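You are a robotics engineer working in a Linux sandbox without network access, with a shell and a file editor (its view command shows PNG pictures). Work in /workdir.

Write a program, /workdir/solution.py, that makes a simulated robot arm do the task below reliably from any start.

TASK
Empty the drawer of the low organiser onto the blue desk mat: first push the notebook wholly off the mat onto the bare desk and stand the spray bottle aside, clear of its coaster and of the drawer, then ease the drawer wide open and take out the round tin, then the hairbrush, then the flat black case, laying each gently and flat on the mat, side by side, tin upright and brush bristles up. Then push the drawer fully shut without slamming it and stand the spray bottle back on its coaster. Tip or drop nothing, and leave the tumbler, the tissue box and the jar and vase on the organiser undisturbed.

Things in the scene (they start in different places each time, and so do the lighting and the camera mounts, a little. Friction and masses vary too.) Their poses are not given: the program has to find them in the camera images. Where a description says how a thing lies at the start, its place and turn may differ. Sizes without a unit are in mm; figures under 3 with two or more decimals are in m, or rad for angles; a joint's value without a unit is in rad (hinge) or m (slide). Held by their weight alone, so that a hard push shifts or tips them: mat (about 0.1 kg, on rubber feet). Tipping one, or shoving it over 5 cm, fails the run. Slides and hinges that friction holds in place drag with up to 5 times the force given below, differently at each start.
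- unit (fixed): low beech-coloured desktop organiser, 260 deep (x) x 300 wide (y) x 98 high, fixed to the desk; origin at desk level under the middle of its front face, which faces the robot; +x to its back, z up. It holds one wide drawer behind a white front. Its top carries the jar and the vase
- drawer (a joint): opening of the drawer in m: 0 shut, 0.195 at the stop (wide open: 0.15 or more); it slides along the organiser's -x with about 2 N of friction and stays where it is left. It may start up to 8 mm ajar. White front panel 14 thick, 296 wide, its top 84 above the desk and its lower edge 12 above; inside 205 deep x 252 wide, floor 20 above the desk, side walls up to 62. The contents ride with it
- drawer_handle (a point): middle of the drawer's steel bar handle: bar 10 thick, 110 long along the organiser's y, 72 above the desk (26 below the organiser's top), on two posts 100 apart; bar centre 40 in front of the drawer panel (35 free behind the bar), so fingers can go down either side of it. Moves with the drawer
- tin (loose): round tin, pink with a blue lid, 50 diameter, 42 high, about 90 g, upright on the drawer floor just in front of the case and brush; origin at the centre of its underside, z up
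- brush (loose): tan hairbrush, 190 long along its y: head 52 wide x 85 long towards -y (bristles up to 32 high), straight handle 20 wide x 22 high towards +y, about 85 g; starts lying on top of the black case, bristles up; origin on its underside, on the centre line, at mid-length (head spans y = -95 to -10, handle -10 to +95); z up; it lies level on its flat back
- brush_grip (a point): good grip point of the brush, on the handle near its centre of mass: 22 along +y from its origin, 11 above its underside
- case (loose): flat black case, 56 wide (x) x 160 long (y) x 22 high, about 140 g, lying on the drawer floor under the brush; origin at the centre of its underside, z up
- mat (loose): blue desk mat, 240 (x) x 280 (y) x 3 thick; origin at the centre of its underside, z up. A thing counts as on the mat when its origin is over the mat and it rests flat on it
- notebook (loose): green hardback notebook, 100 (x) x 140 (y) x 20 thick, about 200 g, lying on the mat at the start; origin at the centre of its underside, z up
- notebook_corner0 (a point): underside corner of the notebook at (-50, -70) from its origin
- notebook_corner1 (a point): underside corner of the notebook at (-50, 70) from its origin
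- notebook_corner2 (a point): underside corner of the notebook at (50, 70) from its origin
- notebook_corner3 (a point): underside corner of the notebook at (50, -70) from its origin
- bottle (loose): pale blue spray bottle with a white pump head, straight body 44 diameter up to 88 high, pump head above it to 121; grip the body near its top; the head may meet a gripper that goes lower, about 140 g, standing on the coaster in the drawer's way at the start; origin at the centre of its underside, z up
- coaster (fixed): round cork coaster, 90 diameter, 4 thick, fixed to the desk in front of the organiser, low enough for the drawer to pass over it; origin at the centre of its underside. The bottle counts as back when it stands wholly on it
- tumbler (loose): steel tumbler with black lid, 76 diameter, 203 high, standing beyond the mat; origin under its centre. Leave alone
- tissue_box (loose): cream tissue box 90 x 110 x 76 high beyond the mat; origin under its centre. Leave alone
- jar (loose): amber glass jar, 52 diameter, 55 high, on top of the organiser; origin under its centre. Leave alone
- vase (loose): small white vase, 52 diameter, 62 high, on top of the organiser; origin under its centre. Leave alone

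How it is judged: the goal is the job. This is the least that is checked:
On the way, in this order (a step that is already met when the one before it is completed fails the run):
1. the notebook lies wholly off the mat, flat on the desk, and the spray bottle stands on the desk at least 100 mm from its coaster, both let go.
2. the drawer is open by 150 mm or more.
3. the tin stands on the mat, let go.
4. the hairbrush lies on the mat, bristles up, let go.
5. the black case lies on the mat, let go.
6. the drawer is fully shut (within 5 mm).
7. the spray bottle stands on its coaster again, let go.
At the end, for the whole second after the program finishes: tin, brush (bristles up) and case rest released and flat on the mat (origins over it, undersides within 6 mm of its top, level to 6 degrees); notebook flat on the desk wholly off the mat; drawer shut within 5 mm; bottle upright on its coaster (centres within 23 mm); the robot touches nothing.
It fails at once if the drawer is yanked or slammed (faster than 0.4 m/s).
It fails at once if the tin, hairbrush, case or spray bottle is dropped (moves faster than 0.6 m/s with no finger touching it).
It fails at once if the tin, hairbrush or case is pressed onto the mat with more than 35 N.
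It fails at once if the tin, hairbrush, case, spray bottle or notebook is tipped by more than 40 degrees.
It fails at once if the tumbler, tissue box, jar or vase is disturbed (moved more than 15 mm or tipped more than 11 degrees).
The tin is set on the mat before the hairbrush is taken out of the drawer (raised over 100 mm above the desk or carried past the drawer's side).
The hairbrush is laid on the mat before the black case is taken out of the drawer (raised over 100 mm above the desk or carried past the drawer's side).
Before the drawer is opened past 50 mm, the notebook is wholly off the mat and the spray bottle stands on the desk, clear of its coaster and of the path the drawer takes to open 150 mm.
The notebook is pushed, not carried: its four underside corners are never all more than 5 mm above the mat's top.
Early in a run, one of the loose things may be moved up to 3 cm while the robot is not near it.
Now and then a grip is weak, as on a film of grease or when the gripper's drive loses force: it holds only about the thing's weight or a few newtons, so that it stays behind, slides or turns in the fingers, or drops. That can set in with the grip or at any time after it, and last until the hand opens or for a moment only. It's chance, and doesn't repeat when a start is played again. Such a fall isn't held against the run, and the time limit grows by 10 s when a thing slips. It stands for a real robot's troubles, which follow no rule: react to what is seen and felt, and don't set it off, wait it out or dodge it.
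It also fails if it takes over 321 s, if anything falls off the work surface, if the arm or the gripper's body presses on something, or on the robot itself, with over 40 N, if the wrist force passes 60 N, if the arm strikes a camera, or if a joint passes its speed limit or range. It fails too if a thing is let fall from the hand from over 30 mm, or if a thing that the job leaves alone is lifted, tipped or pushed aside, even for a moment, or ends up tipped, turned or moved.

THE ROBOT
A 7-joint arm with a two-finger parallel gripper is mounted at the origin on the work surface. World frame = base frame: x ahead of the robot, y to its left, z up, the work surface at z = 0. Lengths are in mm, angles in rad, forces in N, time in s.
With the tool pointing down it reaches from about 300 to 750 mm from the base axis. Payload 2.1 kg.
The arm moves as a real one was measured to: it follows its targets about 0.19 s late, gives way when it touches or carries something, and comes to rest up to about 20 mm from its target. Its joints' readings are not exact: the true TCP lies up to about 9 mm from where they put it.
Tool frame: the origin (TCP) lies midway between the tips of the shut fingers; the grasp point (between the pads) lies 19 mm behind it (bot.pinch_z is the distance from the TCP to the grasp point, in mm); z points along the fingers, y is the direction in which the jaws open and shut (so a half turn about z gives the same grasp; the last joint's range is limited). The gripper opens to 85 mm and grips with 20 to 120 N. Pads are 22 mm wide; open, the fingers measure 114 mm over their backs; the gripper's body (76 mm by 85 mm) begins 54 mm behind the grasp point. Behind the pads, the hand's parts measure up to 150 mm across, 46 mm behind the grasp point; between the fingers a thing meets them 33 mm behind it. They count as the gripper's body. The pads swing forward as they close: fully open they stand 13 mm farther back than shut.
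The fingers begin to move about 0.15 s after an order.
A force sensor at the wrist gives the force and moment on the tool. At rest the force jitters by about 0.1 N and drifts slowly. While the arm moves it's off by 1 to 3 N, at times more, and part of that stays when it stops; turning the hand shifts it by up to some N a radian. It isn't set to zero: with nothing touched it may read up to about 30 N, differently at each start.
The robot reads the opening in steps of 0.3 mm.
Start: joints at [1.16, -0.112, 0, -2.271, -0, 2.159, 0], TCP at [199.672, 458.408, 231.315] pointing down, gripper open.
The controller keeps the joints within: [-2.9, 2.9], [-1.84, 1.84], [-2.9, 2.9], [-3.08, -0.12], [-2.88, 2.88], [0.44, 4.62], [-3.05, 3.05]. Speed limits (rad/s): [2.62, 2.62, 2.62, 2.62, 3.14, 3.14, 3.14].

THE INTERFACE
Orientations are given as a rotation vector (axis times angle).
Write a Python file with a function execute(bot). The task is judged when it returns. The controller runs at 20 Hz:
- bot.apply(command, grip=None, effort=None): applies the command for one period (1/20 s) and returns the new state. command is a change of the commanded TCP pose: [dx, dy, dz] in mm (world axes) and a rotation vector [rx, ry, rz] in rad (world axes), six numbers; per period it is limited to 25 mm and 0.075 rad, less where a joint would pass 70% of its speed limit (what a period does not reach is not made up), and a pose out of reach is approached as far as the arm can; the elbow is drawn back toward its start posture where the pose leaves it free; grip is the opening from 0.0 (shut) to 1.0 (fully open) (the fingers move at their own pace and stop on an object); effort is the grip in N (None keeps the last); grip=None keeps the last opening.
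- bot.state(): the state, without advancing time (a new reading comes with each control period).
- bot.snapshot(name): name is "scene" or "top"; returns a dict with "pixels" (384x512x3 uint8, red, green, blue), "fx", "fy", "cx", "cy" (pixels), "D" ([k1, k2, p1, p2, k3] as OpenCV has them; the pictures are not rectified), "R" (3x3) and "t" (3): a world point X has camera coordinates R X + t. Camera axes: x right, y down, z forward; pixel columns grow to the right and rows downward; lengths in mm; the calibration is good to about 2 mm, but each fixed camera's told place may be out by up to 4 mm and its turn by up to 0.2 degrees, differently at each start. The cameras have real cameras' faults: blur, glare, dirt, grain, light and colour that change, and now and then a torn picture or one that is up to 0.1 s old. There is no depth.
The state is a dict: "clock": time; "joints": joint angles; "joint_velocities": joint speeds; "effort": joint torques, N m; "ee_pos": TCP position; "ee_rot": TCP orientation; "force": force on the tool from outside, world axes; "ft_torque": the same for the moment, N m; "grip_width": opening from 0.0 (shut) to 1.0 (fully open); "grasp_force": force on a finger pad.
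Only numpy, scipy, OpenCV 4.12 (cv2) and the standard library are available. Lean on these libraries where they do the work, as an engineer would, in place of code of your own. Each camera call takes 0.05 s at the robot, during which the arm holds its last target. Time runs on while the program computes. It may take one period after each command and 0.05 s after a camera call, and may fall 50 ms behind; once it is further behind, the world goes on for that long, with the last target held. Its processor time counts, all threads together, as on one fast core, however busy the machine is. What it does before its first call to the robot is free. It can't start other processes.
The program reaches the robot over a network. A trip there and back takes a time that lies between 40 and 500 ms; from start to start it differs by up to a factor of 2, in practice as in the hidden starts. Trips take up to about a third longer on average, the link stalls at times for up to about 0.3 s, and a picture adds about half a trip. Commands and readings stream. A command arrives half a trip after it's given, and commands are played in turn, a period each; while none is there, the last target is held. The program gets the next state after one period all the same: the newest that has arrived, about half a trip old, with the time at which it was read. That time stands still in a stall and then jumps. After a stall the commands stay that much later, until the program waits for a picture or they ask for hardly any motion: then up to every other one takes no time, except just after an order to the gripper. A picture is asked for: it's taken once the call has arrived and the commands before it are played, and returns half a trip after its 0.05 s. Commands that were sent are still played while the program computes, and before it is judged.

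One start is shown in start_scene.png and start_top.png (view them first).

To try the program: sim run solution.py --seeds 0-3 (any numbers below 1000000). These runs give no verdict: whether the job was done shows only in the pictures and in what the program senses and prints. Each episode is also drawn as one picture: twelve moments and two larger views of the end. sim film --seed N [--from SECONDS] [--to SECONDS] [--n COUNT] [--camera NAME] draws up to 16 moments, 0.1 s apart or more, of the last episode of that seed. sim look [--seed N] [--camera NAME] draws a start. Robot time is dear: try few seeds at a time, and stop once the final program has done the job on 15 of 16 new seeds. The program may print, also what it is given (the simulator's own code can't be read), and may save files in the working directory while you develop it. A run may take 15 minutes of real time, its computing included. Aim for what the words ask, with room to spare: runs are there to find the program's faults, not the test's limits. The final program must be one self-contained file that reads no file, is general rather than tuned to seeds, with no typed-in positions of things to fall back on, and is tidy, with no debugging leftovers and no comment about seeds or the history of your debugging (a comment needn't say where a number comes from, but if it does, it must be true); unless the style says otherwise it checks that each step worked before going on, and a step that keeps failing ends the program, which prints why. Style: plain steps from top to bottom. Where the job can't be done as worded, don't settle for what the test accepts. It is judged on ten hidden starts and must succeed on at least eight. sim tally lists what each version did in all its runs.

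View /workdir/start_scene.png

View /workdir/start_top.png

```bash
cd /workdir; ls -la; sim --help; sim run --help; sim look --help; sim film --help; nproc; python3 -V
```

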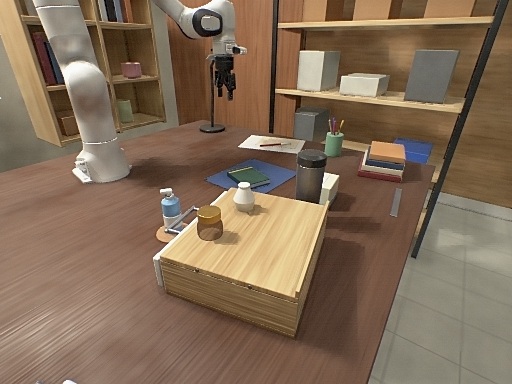

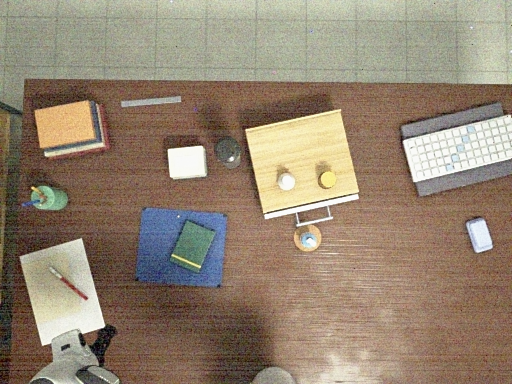

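```text
total 712
drwxr-xr-x  3 agent agent   4096 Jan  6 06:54 .
drwxr-xr-x 23 root  root    4096 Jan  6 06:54 ..
drwxr-xr-x  2 agent agent   4096 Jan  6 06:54 pics
-rw-r--r--  1 agent agent 297225 Jan  1  1970 start_scene.png
-rw-r--r--  1 agent agent 416213 Jan  1  1970 start_top.png
usage: sim [-h] {run,look,film,tally} ...

positional arguments:
  {run,look,film,tally}

options:
  -h, --help            show this help message and exit
usage: sim run [-h] [--seeds SEEDS] [--film] program

positional arguments:
  program

options:
  -h, --help     show this help message and exit
  --seeds SEEDS
  --film
usage: sim look [-h] [--seed SEED] [--camera CAMERA]

options:
  -h, --help       show this help message and exit
  --seed SEED
  --camera CAMERA
usage: sim film [-h] [--seed SEED] [--from START] [--to STOP] [--n N]
                [--camera CAMERA]

options:
  -h, --help       show this help message and exit
  --seed SEED
  --from START
  --to STOP
  --n N
  --camera CAMERA
4
Python 3.13.15
```

```bash
cd /workdir; for s in 1 2 3; do sim look --seed $s; done; sim look --seed 1 --camera top; ls -la pics; sim tally; python3 -c "import cv2,scipy,numpy;print(cv2.__version__,scipy.__version__,numpy.__version__)"; pip list 2>/dev/null
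```

```text
picture: /workdir/pics/look_1.png
picture: /workdir/pics/look_2.png
picture: /workdir/pics/look_3.png
picture: /workdir/pics/look_4.png
total 988
drwxr-xr-x 2 agent agent   4096 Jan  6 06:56 .
drwxr-xr-x 3 agent agent   4096 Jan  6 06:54 ..
-rw-r--r-- 1 agent agent 264247 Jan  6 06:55 look_1.png
-rw-r--r-- 1 agent agent 263859 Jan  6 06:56 look_2.png
-rw-r--r-- 1 agent agent 260006 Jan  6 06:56 look_3.png
-rw-r--r-- 1 agent agent 208057 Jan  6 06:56 look_4.png
no runs yet
4.12.0 1.16.1 2.3.5
```

View /workdir/pics/look_1.png

View /workdir/pics/look_2.png

View /workdir/pics/look_4.png

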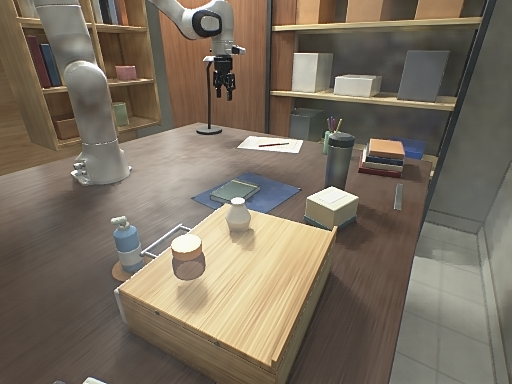

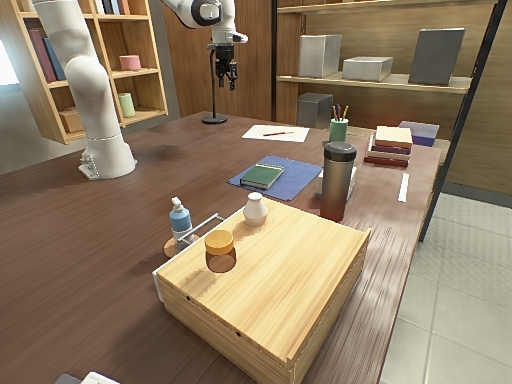

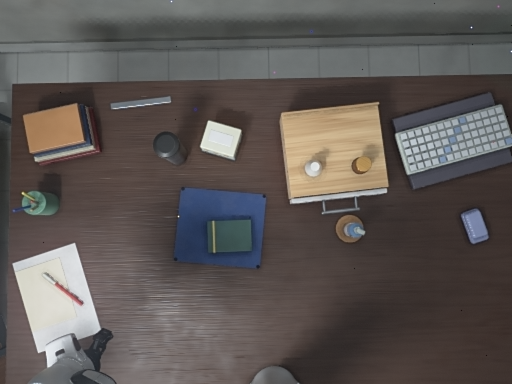

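```bash
cd /workdir; mkdir -p data; cat > grab.py <<'E'
import numpy as np, pickle, os, glob
def execute(bot):
    s=bot.state(); print(s, bot.pinch_z, [a for a in dir(bot) if not a.startswith('_')])
    out={'top':[],'scene':[]}
    for i in range(4):
        out['top'].append(bot.snapshot('top'))
    for i in range(3):
        out['scene'].append(bot.snapshot('scene'))
    print(bot.state()['clock'])
    for k in out:
        c=out[k][0]; R=np.array(c['R']); print(k,{a:c[a] for a in c if a not in('pixels','R')}, -R.T@np.array(c['t']), R[2])
    n=len(glob.glob('/workdir/data/g_*.pkl'))
    import hashlib
    pickle.dump(out,open('/workdir/data/g_%s.pkl'%hashlib.md5(np.array(out['top'][0]['t']).tobytes()).hexdigest()[:6],'wb'))
E
time sim run grab.py --seeds 0-11; ls -lt data
```

```text
seed 0: ran (2.78 s)
  peaks (forces smoothed over 0.04 s; joint_speed as a share of its limit): {'wrist_N': 0.05, 'joint_speed': 0.0}
  printed:
    {'clock': 0.0, 'joints': array([ 1.15999866e+00, -1.02165181e-01,  2.60862562e-06, -2.26998962e+00,
           -1.83960009e-06,  2.15935635e+00,  2.47187785e-06]), 'joint_velocities': array([-1.22779176e-03, -9.27294926e-04, -9.36537818e-04, -1.27832433e-04,
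            5.72213141e-04,  2.00002535e-03, -6.29748021e-06]), 'effort': array([-4.23610565e-02, -2.82539497e+01, -9.22889828e-02,  2.35604845e+01,
            6.56807262e-01,  2.61150893e+00, -1.47928557e-02]), 'ee_pos': array([199.43649944, 457.86667014, 226.97956497]), 'ee_rot': array([ 2.62392559,  1.71911289, -0.01110833]), 'force': array([  7.86788743,  15.39117816, -25.79738857]), 'ft_torque': array([ 0.37669713, -0.48249093, -0.17512711]), 'grasp_force': 0.0, 'grip_width': 0.9982435597189694} 18.700000000000003 ['MotionError', 'apply', 'pinch_z', 'snapshot', 'state']
    1.425
    top {'fx': 427.624, 'fy': 427.624, 'cx': 255.5, 'cy': 191.5, 'D': array([0., 0., 0., 0., 0.]), 't': array([  42.73198166,  622.74868873, 1332.9602962 ])} [ 535.84568104   42.11445973 1370.22658024] [ 0.06440746 -0.00224781 -0.99792115]
    scene {'fx': 278.93333333333334, 'fy': 278.93333333333334, 'cx': 255.76666666666668, 'cy': 191.76666666666668, 'D': array([0., 0., 0., 0., 0.]), 't': array([-537.1264863 ,  -79.78560335, 1039.00450699])} [ 965.23128787 -489.62171274  450.55533474] [-0.47617177  0.72376955 -0.49941775]
seed 1: ran (2.31 s)
  peaks (forces smoothed over 0.04 s; joint_speed as a share of its limit): {'wrist_N': 0.05, 'joint_speed': 0.0}
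  printed:
    {'clock': 0.0, 'joints': array([ 1.16000022e+00, -1.02163753e-01,  4.35618745e-07, -2.26999118e+00,
           -1.39943614e-06,  2.15936047e+00, -6.07959460e-07]), 'joint_velocities': array([-0.00104744, -0.00046927,  0.0014165 ,  0.00093912,  0.00072703,
            0.00106386,  0.00034704]), 'effort': array([-3.62639481e-02, -2.82085815e+01, -7.04787979e-02,  2.36144904e+01,
            6.97220748e-01,  2.62893353e+00, -1.55032009e-02]), 'ee_pos': array([199.4368165 , 457.86690534, 226.97850741]), 'ee_rot': array([ 2.62392462,  1.71911644, -0.01110736]), 'force': array([  2.36634647, -14.4809957 ,  -6.64702884]), 'ft_torque': array([-0.16113906,  0.04715325, -0.17841348]), 'grasp_force': 0.0, 'grip_width': 0.9982435597189694} 18.700000000000003 ['MotionError', 'apply', 'pinch_z', 'snapshot', 'state']
    0.9833
    top {'fx': 427.624, 'fy': 427.624, 'cx': 255.5, 'cy': 191.5, 'D': array([0., 0., 0., 0., 0.]), 't': array([  64.38353396,  619.85381801, 1351.17624065])} [ 520.8132115    51.93203934 1392.87396791] [ 7.29469208e-02 -9.35779824e-05 -9.97335820e-01]
    scene {'fx': 278.93333333333334, 'fy': 278.93333333333334, 'cx': 255.76666666666668, 'cy': 191.76666666666668, 'D': array([0., 0., 0., 0., 0.]), 't': array([-545.52698163,  -59.52012012, 1033.1918816 ])} [ 967.15947845 -511.619672    414.09618575] [-0.47614806  0.75653789 -0.44825601]
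seed 2: ran (2.73 s)
  peaks (forces smoothed over 0.04 s; joint_speed as a share of its limit): {'wrist_N': 0.05, 'joint_speed': 0.0}
  printed:
    {'clock': 0.0, 'joints': array([ 1.16000231e+00, -1.02163700e-01,  1.43777081e-06, -2.26998977e+00,
           -3.09468799e-06,  2.15936172e+00,  4.30467772e-07]), 'joint_velocities': array([ 7.74359847e-04,  2.28174989e-05,  8.23995705e-04, -1.02696821e-03,
            5.74777817e-04,  4.34557213e-04, -3.41969831e-05]), 'effort': array([ -0.04317952, -28.2502244 ,  -0.13828528,  23.55998967,
             0.66923639,   2.61458801,  -0.06386582]), 'ee_pos': array([199.43607501, 457.86826291, 226.97921977]), 'ee_rot': array([ 2.62392218,  1.71912047, -0.01110263]), 'force': array([ -0.58585577,  -5.67590662, -22.08756158]), 'ft_torque': array([ 0.20315002,  0.30260476, -0.08460828]), 'grasp_force': 0.0, 'grip_width': 0.9982435597189694} 18.700000000000003 ['MotionError', 'apply', 'pinch_z', 'snapshot', 'state']
    1.3917
    top {'fx': 427.624, 'fy': 427.624, 'cx': 255.5, 'cy': 191.5, 'D': array([0., 0., 0., 0., 0.]), 't': array([  29.34436236,  625.69489414, 1357.42960554])} [ 530.48932216   69.84380772 1395.94887003] [ 0.06867412 -0.02224042 -0.99739121]
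    scene {'fx': 278.93333333333334, 'fy': 278.93333333333334, 'cx': 255.76666666666668, 'cy': 191.76666666666668, 'D': array([0., 0., 0., 0., 0.]), 't': array([-533.66551239,  -81.92380884, 1051.89480744])} [ 985.18050226 -485.07625072  438.30752268] [-0.49620255  0.71264227 -0.49590727]
seed 3: ran (2.65 s)
  peaks (forces smoothed over 0.04 s; joint_speed as a share of its limit): {'wrist_N': 0.05, 'joint_speed': 0.0}
  printed:
    {'clock': 0.0, 'joints': array([ 1.16000080e+00, -1.02163980e-01, -1.18520367e-07, -2.26998995e+00,
            6.97695702e-07,  2.15935965e+00,  9.21803187e-07]), 'joint_velocities': array([ 1.30579004e-04,  2.66229700e-04, -1.58505621e-04, -7.39810332e-04,
           -2.27458274e-05, -6.22731974e-04, -1.95032601e-04]), 'effort': array([ 2.88110930e-03, -2.82308506e+01, -1.14598998e-01,  2.35185570e+01,
            6.68056893e-01,  2.64092090e+00, -6.03464750e-03]), 'ee_pos': array([199.43656841, 457.86736251, 226.97910285]), 'ee_rot': array([ 2.62392845,  1.71911395, -0.01110807]), 'force': array([ 7.20638944, -0.14150618,  0.45318969]), 'ft_torque': array([-0.00142945, -0.09896582, -0.05417182]), 'grasp_force': 0.0, 'grip_width': 0.9982435597189694} 18.700000000000003 ['MotionError', 'apply', 'pinch_z', 'snapshot', 'state']
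    1.3
    top {'fx': 427.624, 'fy': 427.624, 'cx': 255.5, 'cy': 191.5, 'D': array([0., 0., 0., 0., 0.]), 't': array([  52.39274096,  603.74136437, 1372.44763593])} [ 543.75176028   52.92104634 1397.28112195] [ 0.04230497  0.00970041 -0.99905765]
    scene {'fx': 278.93333333333334, 'fy': 278.93333333333334, 'cx': 255.76666666666668, 'cy': 191.76666666666668, 'D': array([0., 0., 0., 0., 0.]), 't': array([-535.31076795,  -89.31037219, 1057.02987553])} [ 983.75356609 -500.96866992  439.43763107] [-0.48737719  0.72156037 -0.49174598]
seed 4: ran (2.38 s)
  peaks (forces smoothed over 0.04 s; joint_speed as a share of its limit): {'wrist_N': 0.05, 'joint_speed': 0.0}
  printed:
    {'clock': 0.0, 'joints': array([ 1.16000058e+00, -1.02163688e-01,  9.97770105e-07, -2.26998870e+00,
           -1.07440251e-06,  2.15935955e+00, -2.45951439e-06]), 'joint_velocities': array([-0.00035105, -0.0009642 , -0.00048133,  0.00016304,  0.00045027,
           -0.00011936, -0.00019823]), 'effort': array([-2.68983235e-02, -2.82869412e+01, -1.31178039e-01,  2.35683097e+01,
            6.47418301e-01,  2.67431442e+00, -7.48562798e-02]), 'ee_pos': array([199.43666039, 457.86784038, 226.97950931]), 'ee_rot': array([ 2.62392322,  1.7191204 , -0.0111056 ]), 'force': array([-17.80746261,  -1.38701347,  -5.44533128]), 'ft_torque': array([ 0.03131518,  0.54411273, -0.19804135]), 'grasp_force': 0.0, 'grip_width': 0.9982435597189694} 18.700000000000003 ['MotionError', 'apply', 'pinch_z', 'snapshot', 'state']
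    1.0333
    top {'fx': 427.624, 'fy': 427.624, 'cx': 255.5, 'cy': 191.5, 'D': array([0., 0., 0., 0., 0.]), 't': array([  50.30129851,  627.27821298, 1352.5655185 ])} [ 521.45913985   39.11950956 1397.13696121] [ 0.07634296  0.01398854 -0.99698349]
    scene {'fx': 278.93333333333334, 'fy': 278.93333333333334, 'cx': 255.76666666666668, 'cy': 191.76666666666668, 'D': array([0., 0., 0., 0., 0.]), 't': array([-527.94293158,  -52.68101535, 1048.37899953])} [ 981.53861307 -475.27958151  437.36577997] [-0.51037844  0.72222269 -0.46680642]
seed 5: ran (2.82 s)
  peaks (forces smoothed over 0.04 s; joint_speed as a share of its limit): {'wrist_N': 0.05, 'joint_speed': 0.0}
  printed:
    {'clock': 0.0, 'joints': array([ 1.16000092e+00, -1.02165340e-01,  5.92612174e-07, -2.26999232e+00,
           -7.78403272e-07,  2.15935759e+00, -2.93144941e-06]), 'joint_velocities': array([-0.00059939, -0.00150977,  0.00045993, -0.00014706,  0.00052089,
           -0.00142782, -0.0009133 ]), 'effort': array([-7.97532874e-03, -2.82979603e+01, -8.95972940e-02,  2.34976742e+01,
            6.39231488e-01,  2.60332087e+00,  3.72125220e-03]), 'ee_pos': array([199.43586626, 457.86608129, 226.97853684]), 'ee_rot': array([ 2.6239214 ,  1.71911965, -0.011111  ]), 'force': array([  3.63394598, -18.14383279,  -3.50719875]), 'ft_torque': array([-1.06468101, -0.36095657,  0.78091293]), 'grasp_force': 0.0, 'grip_width': 0.9982435597189694} 18.700000000000003 ['MotionError', 'apply', 'pinch_z', 'snapshot', 'state']
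    1.475
    top {'fx': 427.624, 'fy': 427.624, 'cx': 255.5, 'cy': 191.5, 'D': array([0., 0., 0., 0., 0.]), 't': array([  50.87599623,  610.54638275, 1351.10271802])} [ 529.72802914   64.42788298 1384.2221896 ] [ 0.05952505 -0.01632755 -0.99809327]
    scene {'fx': 278.93333333333334, 'fy': 278.93333333333334, 'cx': 255.76666666666668, 'cy': 191.76666666666668, 'D': array([0., 0., 0., 0., 0.]), 't': array([-556.21493447,  -70.14376833, 1035.41460609])} [ 970.60855607 -503.09081862  437.26109726] [-0.46635722  0.74820078 -0.47191792]
seed 6: ran (2.31 s)
  peaks (forces smoothed over 0.04 s; joint_speed as a share of its limit): {'wrist_N': 0.05, 'joint_speed': 0.0}
  printed:
    {'clock': 0.0, 'joints': array([ 1.15999852e+00, -1.02165596e-01,  5.36331977e-07, -2.26999062e+00,
           -3.61251603e-06,  2.15936145e+00, -2.35493175e-07]), 'joint_velocities': array([ 8.68430179e-05, -1.06074610e-03, -3.08686761e-04,  2.54265904e-04,
            2.28276801e-04, -1.94715335e-04, -8.14322318e-05]), 'effort': array([ 1.15761778e-02, -2.82109324e+01, -9.03528169e-02,  2.35686232e+01,
            6.19184403e-01,  2.63784318e+00, -4.71784474e-02]), 'ee_pos': array([199.43820729, 457.86707545, 226.97976343]), 'ee_rot': array([ 2.62392553,  1.71911566, -0.01110133]), 'force': array([-8.14528449, 20.39640736,  2.29273854]), 'ft_torque': array([0.53371345, 0.20294365, 0.09136384]), 'grasp_force': 0.0, 'grip_width': 0.9982435597189694} 18.700000000000003 ['MotionError', 'apply', 'pinch_z', 'snapshot', 'state']
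    0.95
    top {'fx': 427.624, 'fy': 427.624, 'cx': 255.5, 'cy': 191.5, 'D': array([0., 0., 0., 0., 0.]), 't': array([  28.99605281,  625.8497942 , 1356.02644903])} [ 557.77902293   37.93082749 1385.20044771] [ 0.04934782 -0.00104369 -0.99878111]
    scene {'fx': 278.93333333333334, 'fy': 278.93333333333334, 'cx': 255.76666666666668, 'cy': 191.76666666666668, 'D': array([0., 0., 0., 0., 0.]), 't': array([-545.30988863,  -63.18793959, 1037.45715468])} [ 966.42303335 -497.10463512  443.38069477] [-0.47355808  0.73912626 -0.47899386]
seed 7: ran (2.66 s)
  peaks (forces smoothed over 0.04 s; joint_speed as a share of its limit): {'wrist_N': 0.05, 'joint_speed': 0.0}
  printed:
    {'clock': 0.0, 'joints': array([ 1.15999909e+00, -1.02163634e-01,  2.04333132e-07, -2.26999292e+00,
           -1.06184158e-06,  2.15935809e+00, -3.17396641e-07]), 'joint_velocities': array([ 6.13676958e-05, -3.08250165e-04,  1.09699930e-03, -8.34661777e-04,
            4.31735921e-04,  6.10195505e-04, -6.60083544e-04]), 'effort': array([ 5.07301474e-02, -2.82816830e+01, -1.65807263e-01,  2.36106067e+01,
            6.44082570e-01,  2.56273341e+00, -1.14583834e-02]), 'ee_pos': array([199.43680734, 457.86534904, 226.97745935]), 'ee_rot': array([ 2.62392445,  1.71911289, -0.01111318]), 'force': array([  4.26976034, -14.34070961,   1.61997545]), 'ft_torque': array([-0.31552964, -0.08704949,  0.02361724]), 'grasp_force': 0.0, 'grip_width': 0.9982435597189694} 18.700000000000003 ['MotionError', 'apply', 'pinch_z', 'snapshot', 'state']
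    1.275
    top {'fx': 427.624, 'fy': 427.624, 'cx': 255.5, 'cy': 191.5, 'D': array([0., 0., 0., 0., 0.]), 't': array([  45.77464162,  619.95713738, 1333.5279434 ])} [ 518.11231072   43.56195322 1376.37238259] [ 0.07391233  0.01462687 -0.99715747]
    scene {'fx': 278.93333333333334, 'fy': 278.93333333333334, 'cx': 255.76666666666668, 'cy': 191.76666666666668, 'D': array([0., 0., 0., 0., 0.]), 't': array([-546.23679712,  -53.15180797, 1024.37349864])} [ 960.01547547 -508.45419275  412.77771096] [-0.46992363  0.75151478 -0.46303058]
seed 8: ran (2.34 s)
  peaks (forces smoothed over 0.04 s; joint_speed as a share of its limit): {'wrist_N': 0.05, 'joint_speed': 0.0}
  printed:
    {'clock': 0.0, 'joints': array([ 1.16000031e+00, -1.02164706e-01, -2.24098956e-06, -2.26998889e+00,
            5.89975518e-09,  2.15936194e+00,  1.18576766e-06]), 'joint_velocities': array([ 5.47868868e-05, -4.01742852e-04,  1.07632232e-04,  1.70481784e-04,
            3.24431463e-04, -7.68840965e-04, -1.25422073e-03]), 'effort': array([  0.04948308, -28.2920261 ,  -0.12314211,  23.51347926,
             0.67801587,   2.6187593 ,  -0.05412903]), 'ee_pos': array([199.43832266, 457.86787751, 226.98013542]), 'ee_rot': array([ 2.62393222,  1.71911178, -0.01110244]), 'force': array([-0.25248275,  0.90401855, 12.8884346 ]), 'ft_torque': array([-0.12090077,  0.19700975, -0.02223277]), 'grasp_force': 0.0, 'grip_width': 0.9982435597189694} 18.700000000000003 ['MotionError', 'apply', 'pinch_z', 'snapshot', 'state']
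    1.0083
    top {'fx': 427.624, 'fy': 427.624, 'cx': 255.5, 'cy': 191.5, 'D': array([0., 0., 0., 0., 0.]), 't': array([  17.36045523,  619.15185183, 1359.63858128])} [ 551.77181695   62.0029072  1387.07280784] [ 0.04858892 -0.02156349 -0.99858607]
    scene {'fx': 278.93333333333334, 'fy': 278.93333333333334, 'cx': 255.76666666666668, 'cy': 191.76666666666668, 'D': array([0., 0., 0., 0., 0.]), 't': array([-509.9617425 ,  -55.24719536, 1069.3567814 ])} [ 997.38714257 -491.60118227  412.53402619] [-0.53484433  0.72252555 -0.43806206]
seed 9: ran (2.83 s)
  peaks (forces smoothed over 0.04 s; joint_speed as a share of its limit): {'wrist_N': 0.05, 'joint_speed': 0.0}
  printed:
    {'clock': 0.0, 'joints': array([ 1.16000219e+00, -1.02165951e-01,  3.01588598e-06, -2.26998699e+00,
           -3.53472630e-06,  2.15936069e+00,  3.49805741e-07]), 'joint_velocities': array([-3.63415575e-04, -4.95223499e-04,  2.92101422e-04, -7.12387534e-04,
           -2.01805318e-05,  2.70580372e-04, -7.61674121e-06]), 'effort': array([ -0.06376109, -28.29056491,  -0.05488255,  23.57105036,
             0.63607146,   2.58470525,  -0.07972658]), 'ee_pos': array([199.43595787, 457.86955672, 226.98150533]), 'ee_rot': array([ 2.62392213,  1.71912377, -0.01109694]), 'force': array([ -8.02641987,  -5.37938043, -11.56503586]), 'ft_torque': array([ 0.13694117, -0.25117638,  0.02588854]), 'grasp_force': 0.0, 'grip_width': 0.9982435597189694} 18.700000000000003 ['MotionError', 'apply', 'pinch_z', 'snapshot', 'state']
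    1.475
    top {'fx': 427.624, 'fy': 427.624, 'cx': 255.5, 'cy': 191.5, 'D': array([0., 0., 0., 0., 0.]), 't': array([  61.7805344 ,  626.81808863, 1354.99235041])} [ 528.87449191   50.77292668 1396.58007363] [ 0.07211988 -0.00398859 -0.997388  ]
    scene {'fx': 278.93333333333334, 'fy': 278.93333333333334, 'cx': 255.76666666666668, 'cy': 191.76666666666668, 'D': array([0., 0., 0., 0., 0.]), 't': array([-561.20447792,  -42.29794662, 1022.66661418])} [ 974.00047444 -483.67963407  424.22125531] [-0.48016429  0.75340742 -0.44924327]
seed 10: ran (2.72 s)
  peaks (forces smoothed over 0.04 s; joint_speed as a share of its limit): {'wrist_N': 0.05, 'joint_speed': 0.0}
  printed:
    {'clock': 0.0, 'joints': array([ 1.16000019e+00, -1.02162132e-01,  5.71630877e-07, -2.26998882e+00,
           -6.28233595e-07,  2.15935836e+00, -1.30839370e-06]), 'joint_velocities': array([ 7.55704698e-04, -8.30429298e-04,  3.88469607e-04, -6.90078397e-05,
            8.46375043e-07, -4.12973081e-04, -7.30350597e-04]), 'effort': array([ 9.87891898e-03, -2.81974610e+01, -1.07054372e-01,  2.35163640e+01,
            6.90057120e-01,  2.63312509e+00, -7.97728031e-02]), 'ee_pos': array([199.43673238, 457.86720853, 226.97857589]), 'ee_rot': array([ 2.62392409,  1.71911682, -0.0111097 ]), 'force': array([ 5.03998415, 26.55216868, 15.47402066]), 'ft_torque': array([-1.02114208, -0.15827479,  0.60035317]), 'grasp_force': 0.0, 'grip_width': 0.9982435597189694} 18.700000000000003 ['MotionError', 'apply', 'pinch_z', 'snapshot', 'state']
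    1.375
    top {'fx': 427.624, 'fy': 427.624, 'cx': 255.5, 'cy': 191.5, 'D': array([0., 0., 0., 0., 0.]), 't': array([  20.33557357,  598.03680032, 1386.07428406])} [ 556.42985458   44.06022747 1402.75015034] [ 0.02933338 -0.00629995 -0.99954983]
    scene {'fx': 278.93333333333334, 'fy': 278.93333333333334, 'cx': 255.76666666666668, 'cy': 191.76666666666668, 'D': array([0., 0., 0., 0., 0.]), 't': array([-570.54238113,  -79.56399379, 1015.91941687])} [ 968.41490844 -486.52916439  435.20482152] [-0.45466289  0.74078711 -0.49448571]
seed 11: ran (2.68 s)
  peaks (forces smoothed over 0.04 s; joint_speed as a share of its limit): {'wrist_N': 0.05, 'joint_speed': 0.0}
  printed:
    {'clock': 0.0, 'joints': array([ 1.16000210e+00, -1.02164281e-01, -1.62178572e-06, -2.26999389e+00,
           -5.89662275e-07,  2.15936178e+00, -1.92042061e-07]), 'joint_velocities': array([-1.09501036e-03, -1.45034532e-03, -9.86065675e-05, -4.04990023e-04,
           -6.68042482e-05, -4.50303176e-04, -1.16359832e-03]), 'effort': array([  0.04527534, -28.23385807,  -0.19551822,  23.58989949,
             0.60768081,   2.56069709,  -0.03481643]), 'ee_pos': array([199.43643842, 457.86626282, 226.97766364]), 'ee_rot': array([ 2.62392571,  1.71911523, -0.01110927]), 'force': array([-11.96508759,   7.5777159 ,  -9.0595674 ]), 'ft_torque': array([-0.1257604 , -0.0439982 ,  0.13239752]), 'grasp_force': 0.0, 'grip_width': 0.9982435597189694} 18.700000000000003 ['MotionError', 'apply', 'pinch_z', 'snapshot', 'state']
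    1.3167
    top {'fx': 427.624, 'fy': 427.624, 'cx': 255.5, 'cy': 191.5, 'D': array([0., 0., 0., 0., 0.]), 't': array([  65.1360224 ,  620.31256758, 1363.4014545 ])} [ 527.82703395   44.48263211 1402.60964873] [ 0.06710767  0.01183818 -0.99767551]
    scene {'fx': 278.93333333333334, 'fy': 278.93333333333334, 'cx': 255.76666666666668, 'cy': 191.76666666666668, 'D': array([0., 0., 0., 0., 0.]), 't': array([-519.37682577,  -81.68617097, 1030.19880971])} [ 960.33240447 -473.73831755  437.11346881] [-0.49556984  0.71495827 -0.49319895]
12 run
total 48432
-rw-r--r-- 1 agent agent 4131297 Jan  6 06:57 g_6a28a9.pkl
-rw-r--r-- 1 agent agent 4131297 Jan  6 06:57 g_261972.pkl
-rw-r--r-- 1 agent agent 4131297 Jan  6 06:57 g_db0ada.pkl
-rw-r--r-- 1 agent agent 4131297 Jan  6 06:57 g_dd6443.pkl
-rw-r--r-- 1 agent agent 4131297 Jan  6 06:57 g_33703f.pkl
-rw-r--r-- 1 agent agent 4131297 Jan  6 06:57 g_7b6424.pkl
-rw-r--r-- 1 agent agent 4131297 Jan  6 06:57 g_93c9a7.pkl
-rw-r--r-- 1 agent agent 4131297 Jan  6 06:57 g_a8f391.pkl
-rw-r--r-- 1 agent agent 4131297 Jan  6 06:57 g_449ef0.pkl
-rw-r--r-- 1 agent agent 4131297 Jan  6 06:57 g_980391.pkl
-rw-r--r-- 1 agent agent 4131297 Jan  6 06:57 g_f075f0.pkl
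-rw-r--r-- 1 agent agent 4131297 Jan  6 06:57 g_fa388a.pkl

real	0m59.450s
user	0m0.056s
sys	0m0.050s
```

```bash
cd /workdir/data; i=0; for f in $(ls -tr g_*.pkl); do mv $f s$i.pkl; i=$((i+1)); done; cd ..; cat > v1.py <<'E'
import pickle,numpy as np,cv2
T=[];S=[]
def ortho(c,img,z,x0,x1,y0,y1,res):
    xs=np.arange(x1,x0,-res); ys=np.arange(y1,y0,-res)
    X,Y=np.meshgrid(xs,ys,indexing='ij'); P=np.stack([X,Y,np.full_like(X,z)],-1)@np.array(c['R']).T+c['t']
    u=c['fx']*P[...,0]/P[...,2]+c['cx']; v=c['fy']*P[...,1]/P[...,2]+c['cy']
    return cv2.remap(img,u.astype('f4'),v.astype('f4'),cv2.INTER_CUBIC)
for i in range(12):
    d=pickle.load(open(f'data/s{i}.pkl','rb')); print(i,d['top'][0]['t'])
    im=np.median([c['pixels'] for c in d['top']],0).astype('u1')
    o=ortho(d['top'][0],im,0,150.,950.,-550.,600.,2.)[...,::-1].copy()
    cv2.putText(o,str(i),(5,20),0,.7,(0,0,255),2)
    T.append(o)
    S.append(np.median([c['pixels'] for c in d['scene']],0).astype('u1')[...,::-1])
cv2.imwrite('pics/t.png',np.vstack([np.hstack(T[i:i+3]) for i in range(0,12,3)]))
cv2.imwrite('pics/s.png',np.vstack([np.hstack(S[i:i+3]) for i in range(0,12,3)]))
E
python3 v1.py
```

View /workdir/pics/t.png

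View /workdir/pics/s.png

```text
0 [  52.39274096  603.74136437 1372.44763593]
1 [  29.34436236  625.69489414 1357.42960554]
2 [  64.38353396  619.85381801 1351.17624065]
3 [  42.73198166  622.74868873 1332.9602962 ]
4 [  50.30129851  627.27821298 1352.5655185 ]
5 [  28.99605281  625.8497942  1356.02644903]
6 [  50.87599623  610.54638275 1351.10271802]
7 [  45.77464162  619.95713738 1333.5279434 ]
8 [  17.36045523  619.15185183 1359.63858128]
9 [  61.7805344   626.81808863 1354.99235041]
10 [  20.33557357  598.03680032 1386.07428406]
11 [  65.1360224   620.31256758 1363.4014545 ]
```

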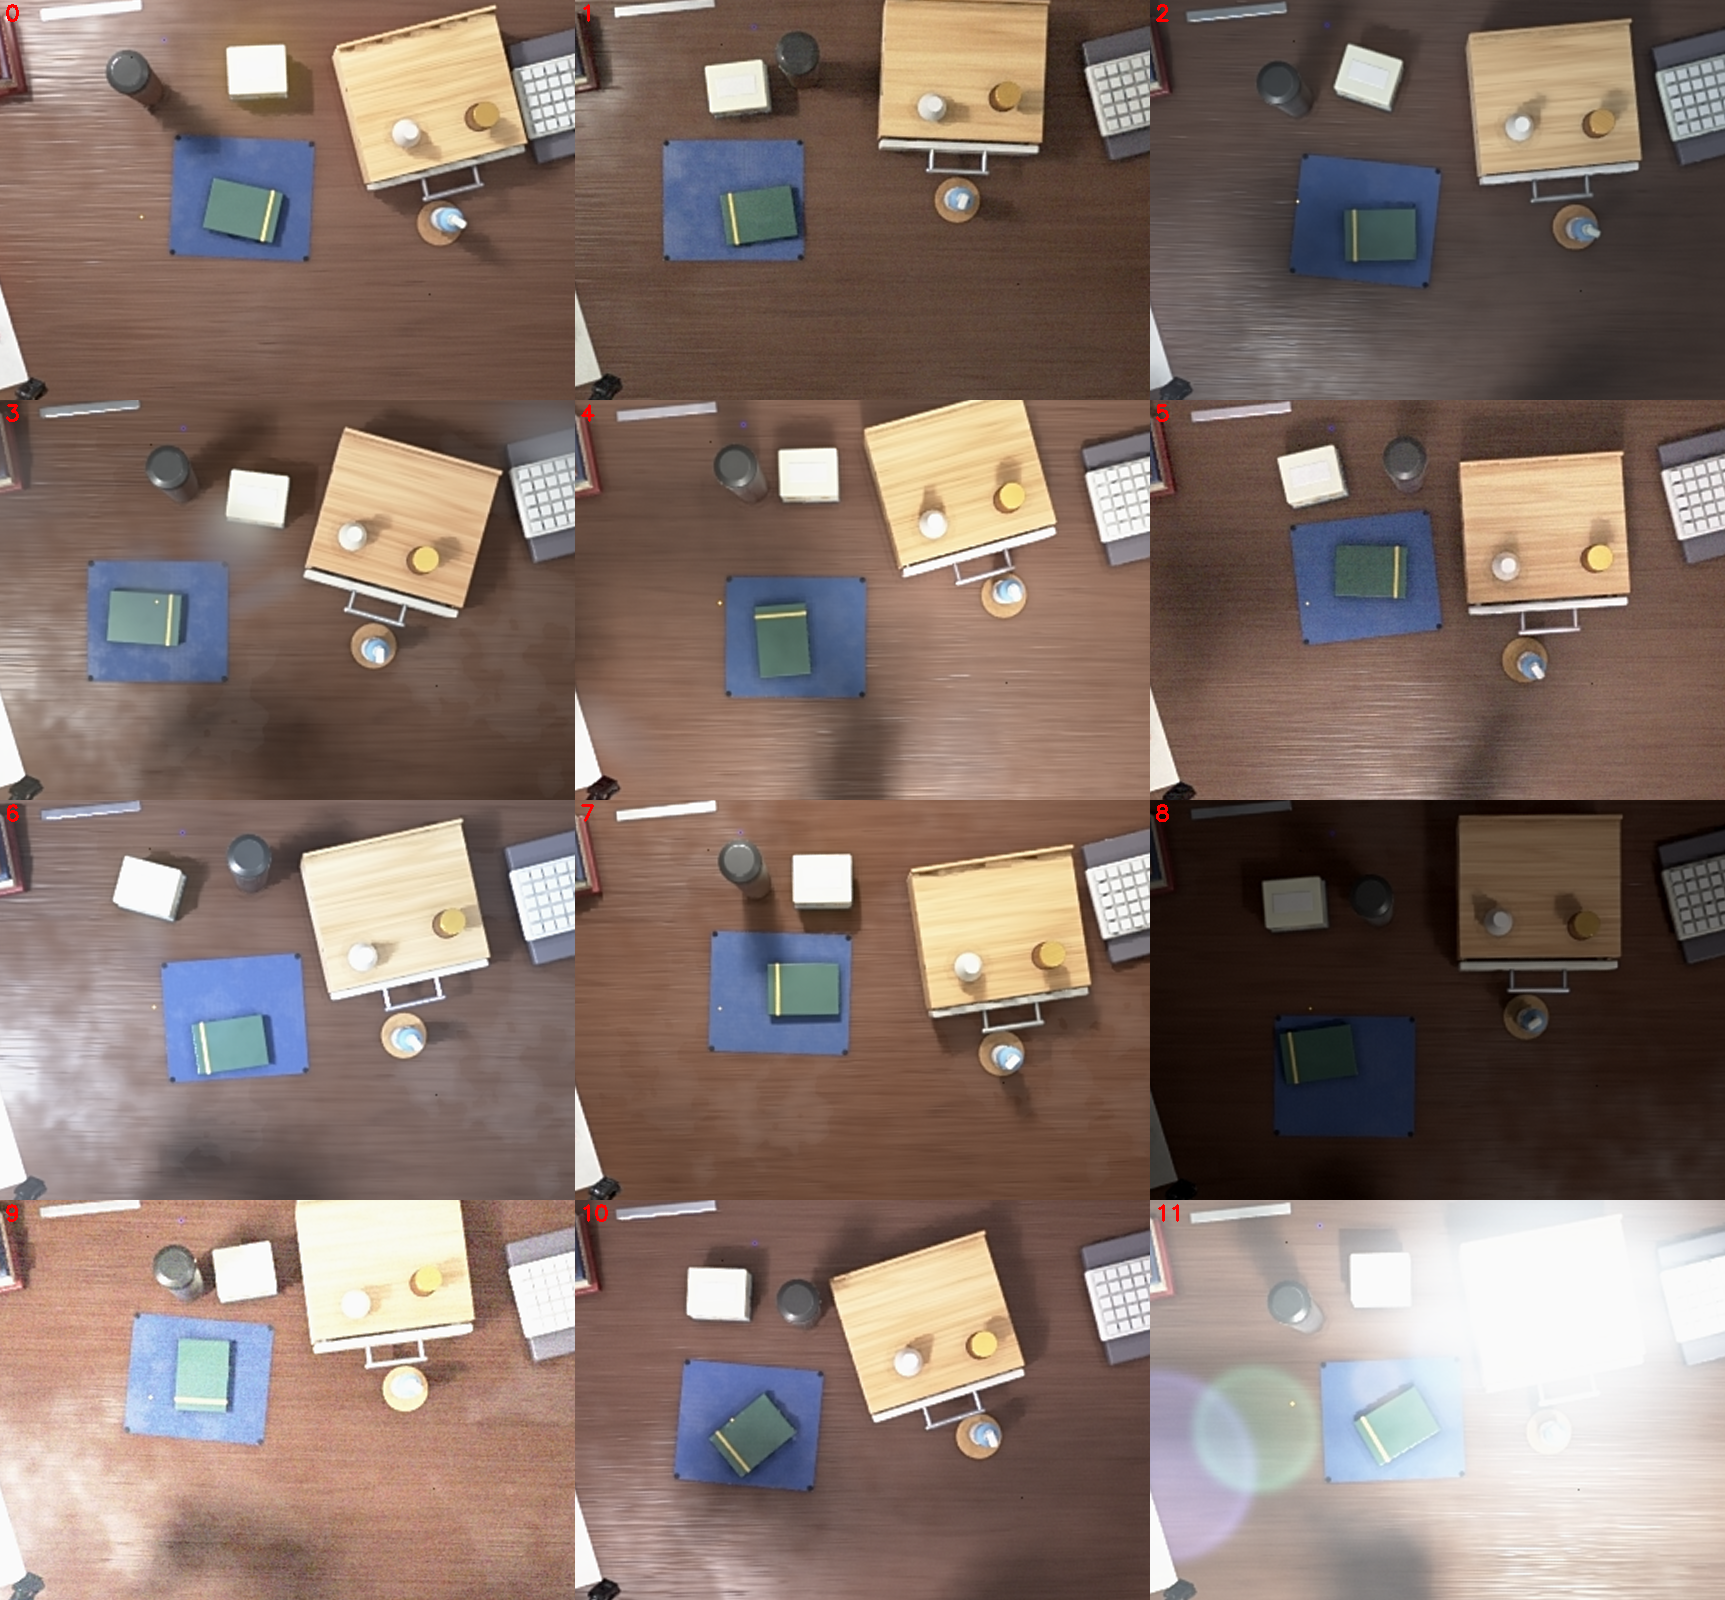

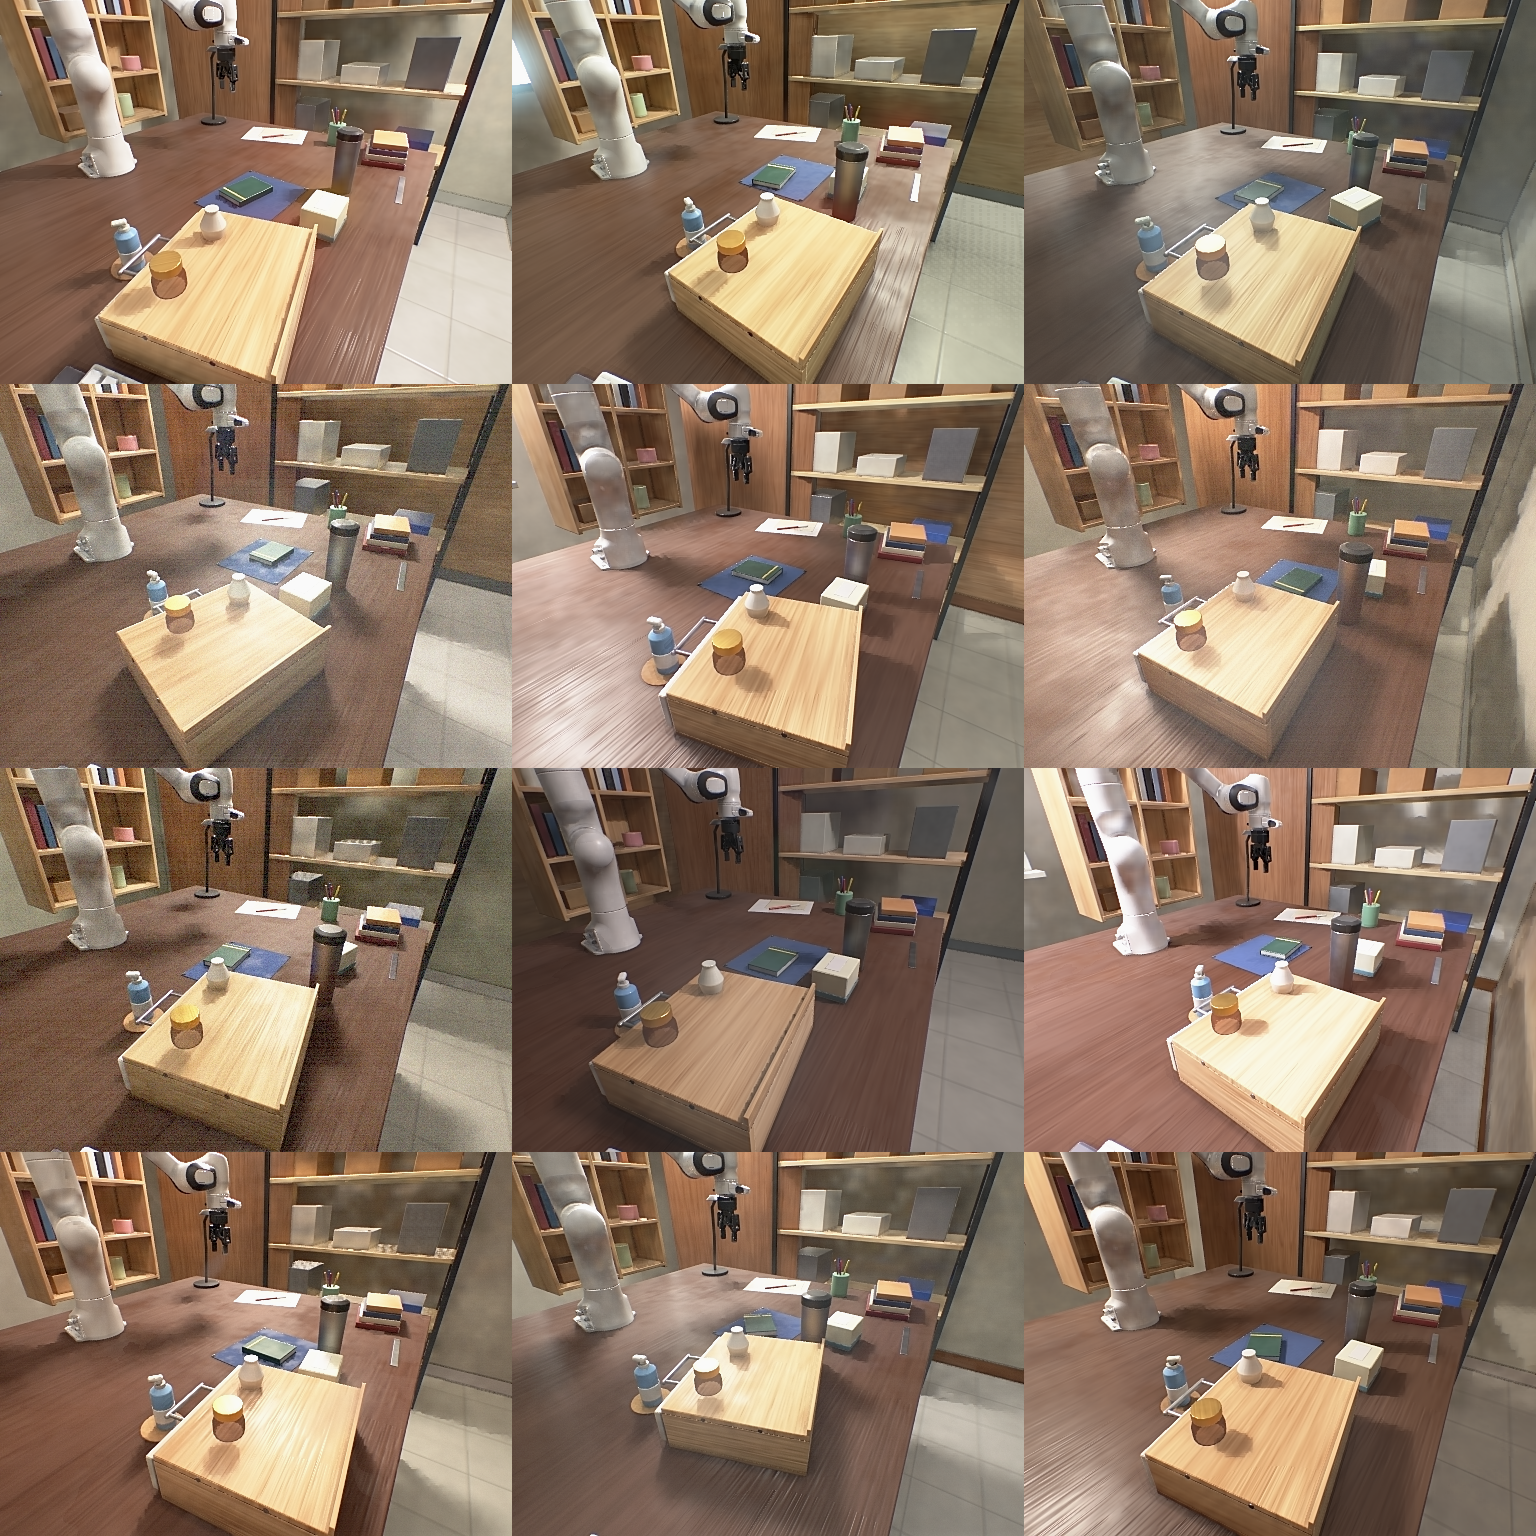

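```bash
cd /workdir/data; mv s0.pkl t; mv s3.pkl s0.pkl; mv t s3.pkl; mv s1.pkl t; mv s2.pkl s1.pkl; mv t s2.pkl; mv s5.pkl t; mv s6.pkl s5.pkl; mv t s6.pkl; cd ..; cat > v2.py <<'E'
import pickle,numpy as np,cv2
def L(i,k): return np.mean([c['pixels'] for c in pickle.load(open(f'data/s{i}.pkl','rb'))[k]],0).astype('u1')[...,::-1]
z=lambda a:cv2.resize(a,(560,560),interpolation=cv2.INTER_CUBIC)
cv2.imwrite('pics/t.png',np.vstack([np.hstack([z(L(4,'scene')[0:120,170:290]),z(L(4,'top')[264:384,10:130]),z(L(4,'scene')[200:320,110:230])]),np.hstack([z(L(1,'top')[90:250,260:420]),z(L(7,'top')[100:260,250:410]),z(L(1,'scene')[190:310,90:210])])]))
for i in (8,11):
  for c in pickle.load(open(f'data/s{i}.pkl','rb'))['top']: print(i,c['pixels'].mean((0,1)))
E
python3 v2.py
```

View /workdir/pics/t.png

```text
8 [40.05532837 29.59639994 23.41867065]
8 [39.58673604 29.19937134 23.07332865]
8 [39.63868205 29.27659607 23.14361064]
8 [40.2327474  29.81611125 23.61384583]
11 [203.1833547  197.95395915 194.43794759]
11 [204.22738647 199.02557373 195.12016296]
11 [202.51448568 197.01575216 193.33765157]
11 [203.94843038 198.81748454 195.26885986]
```

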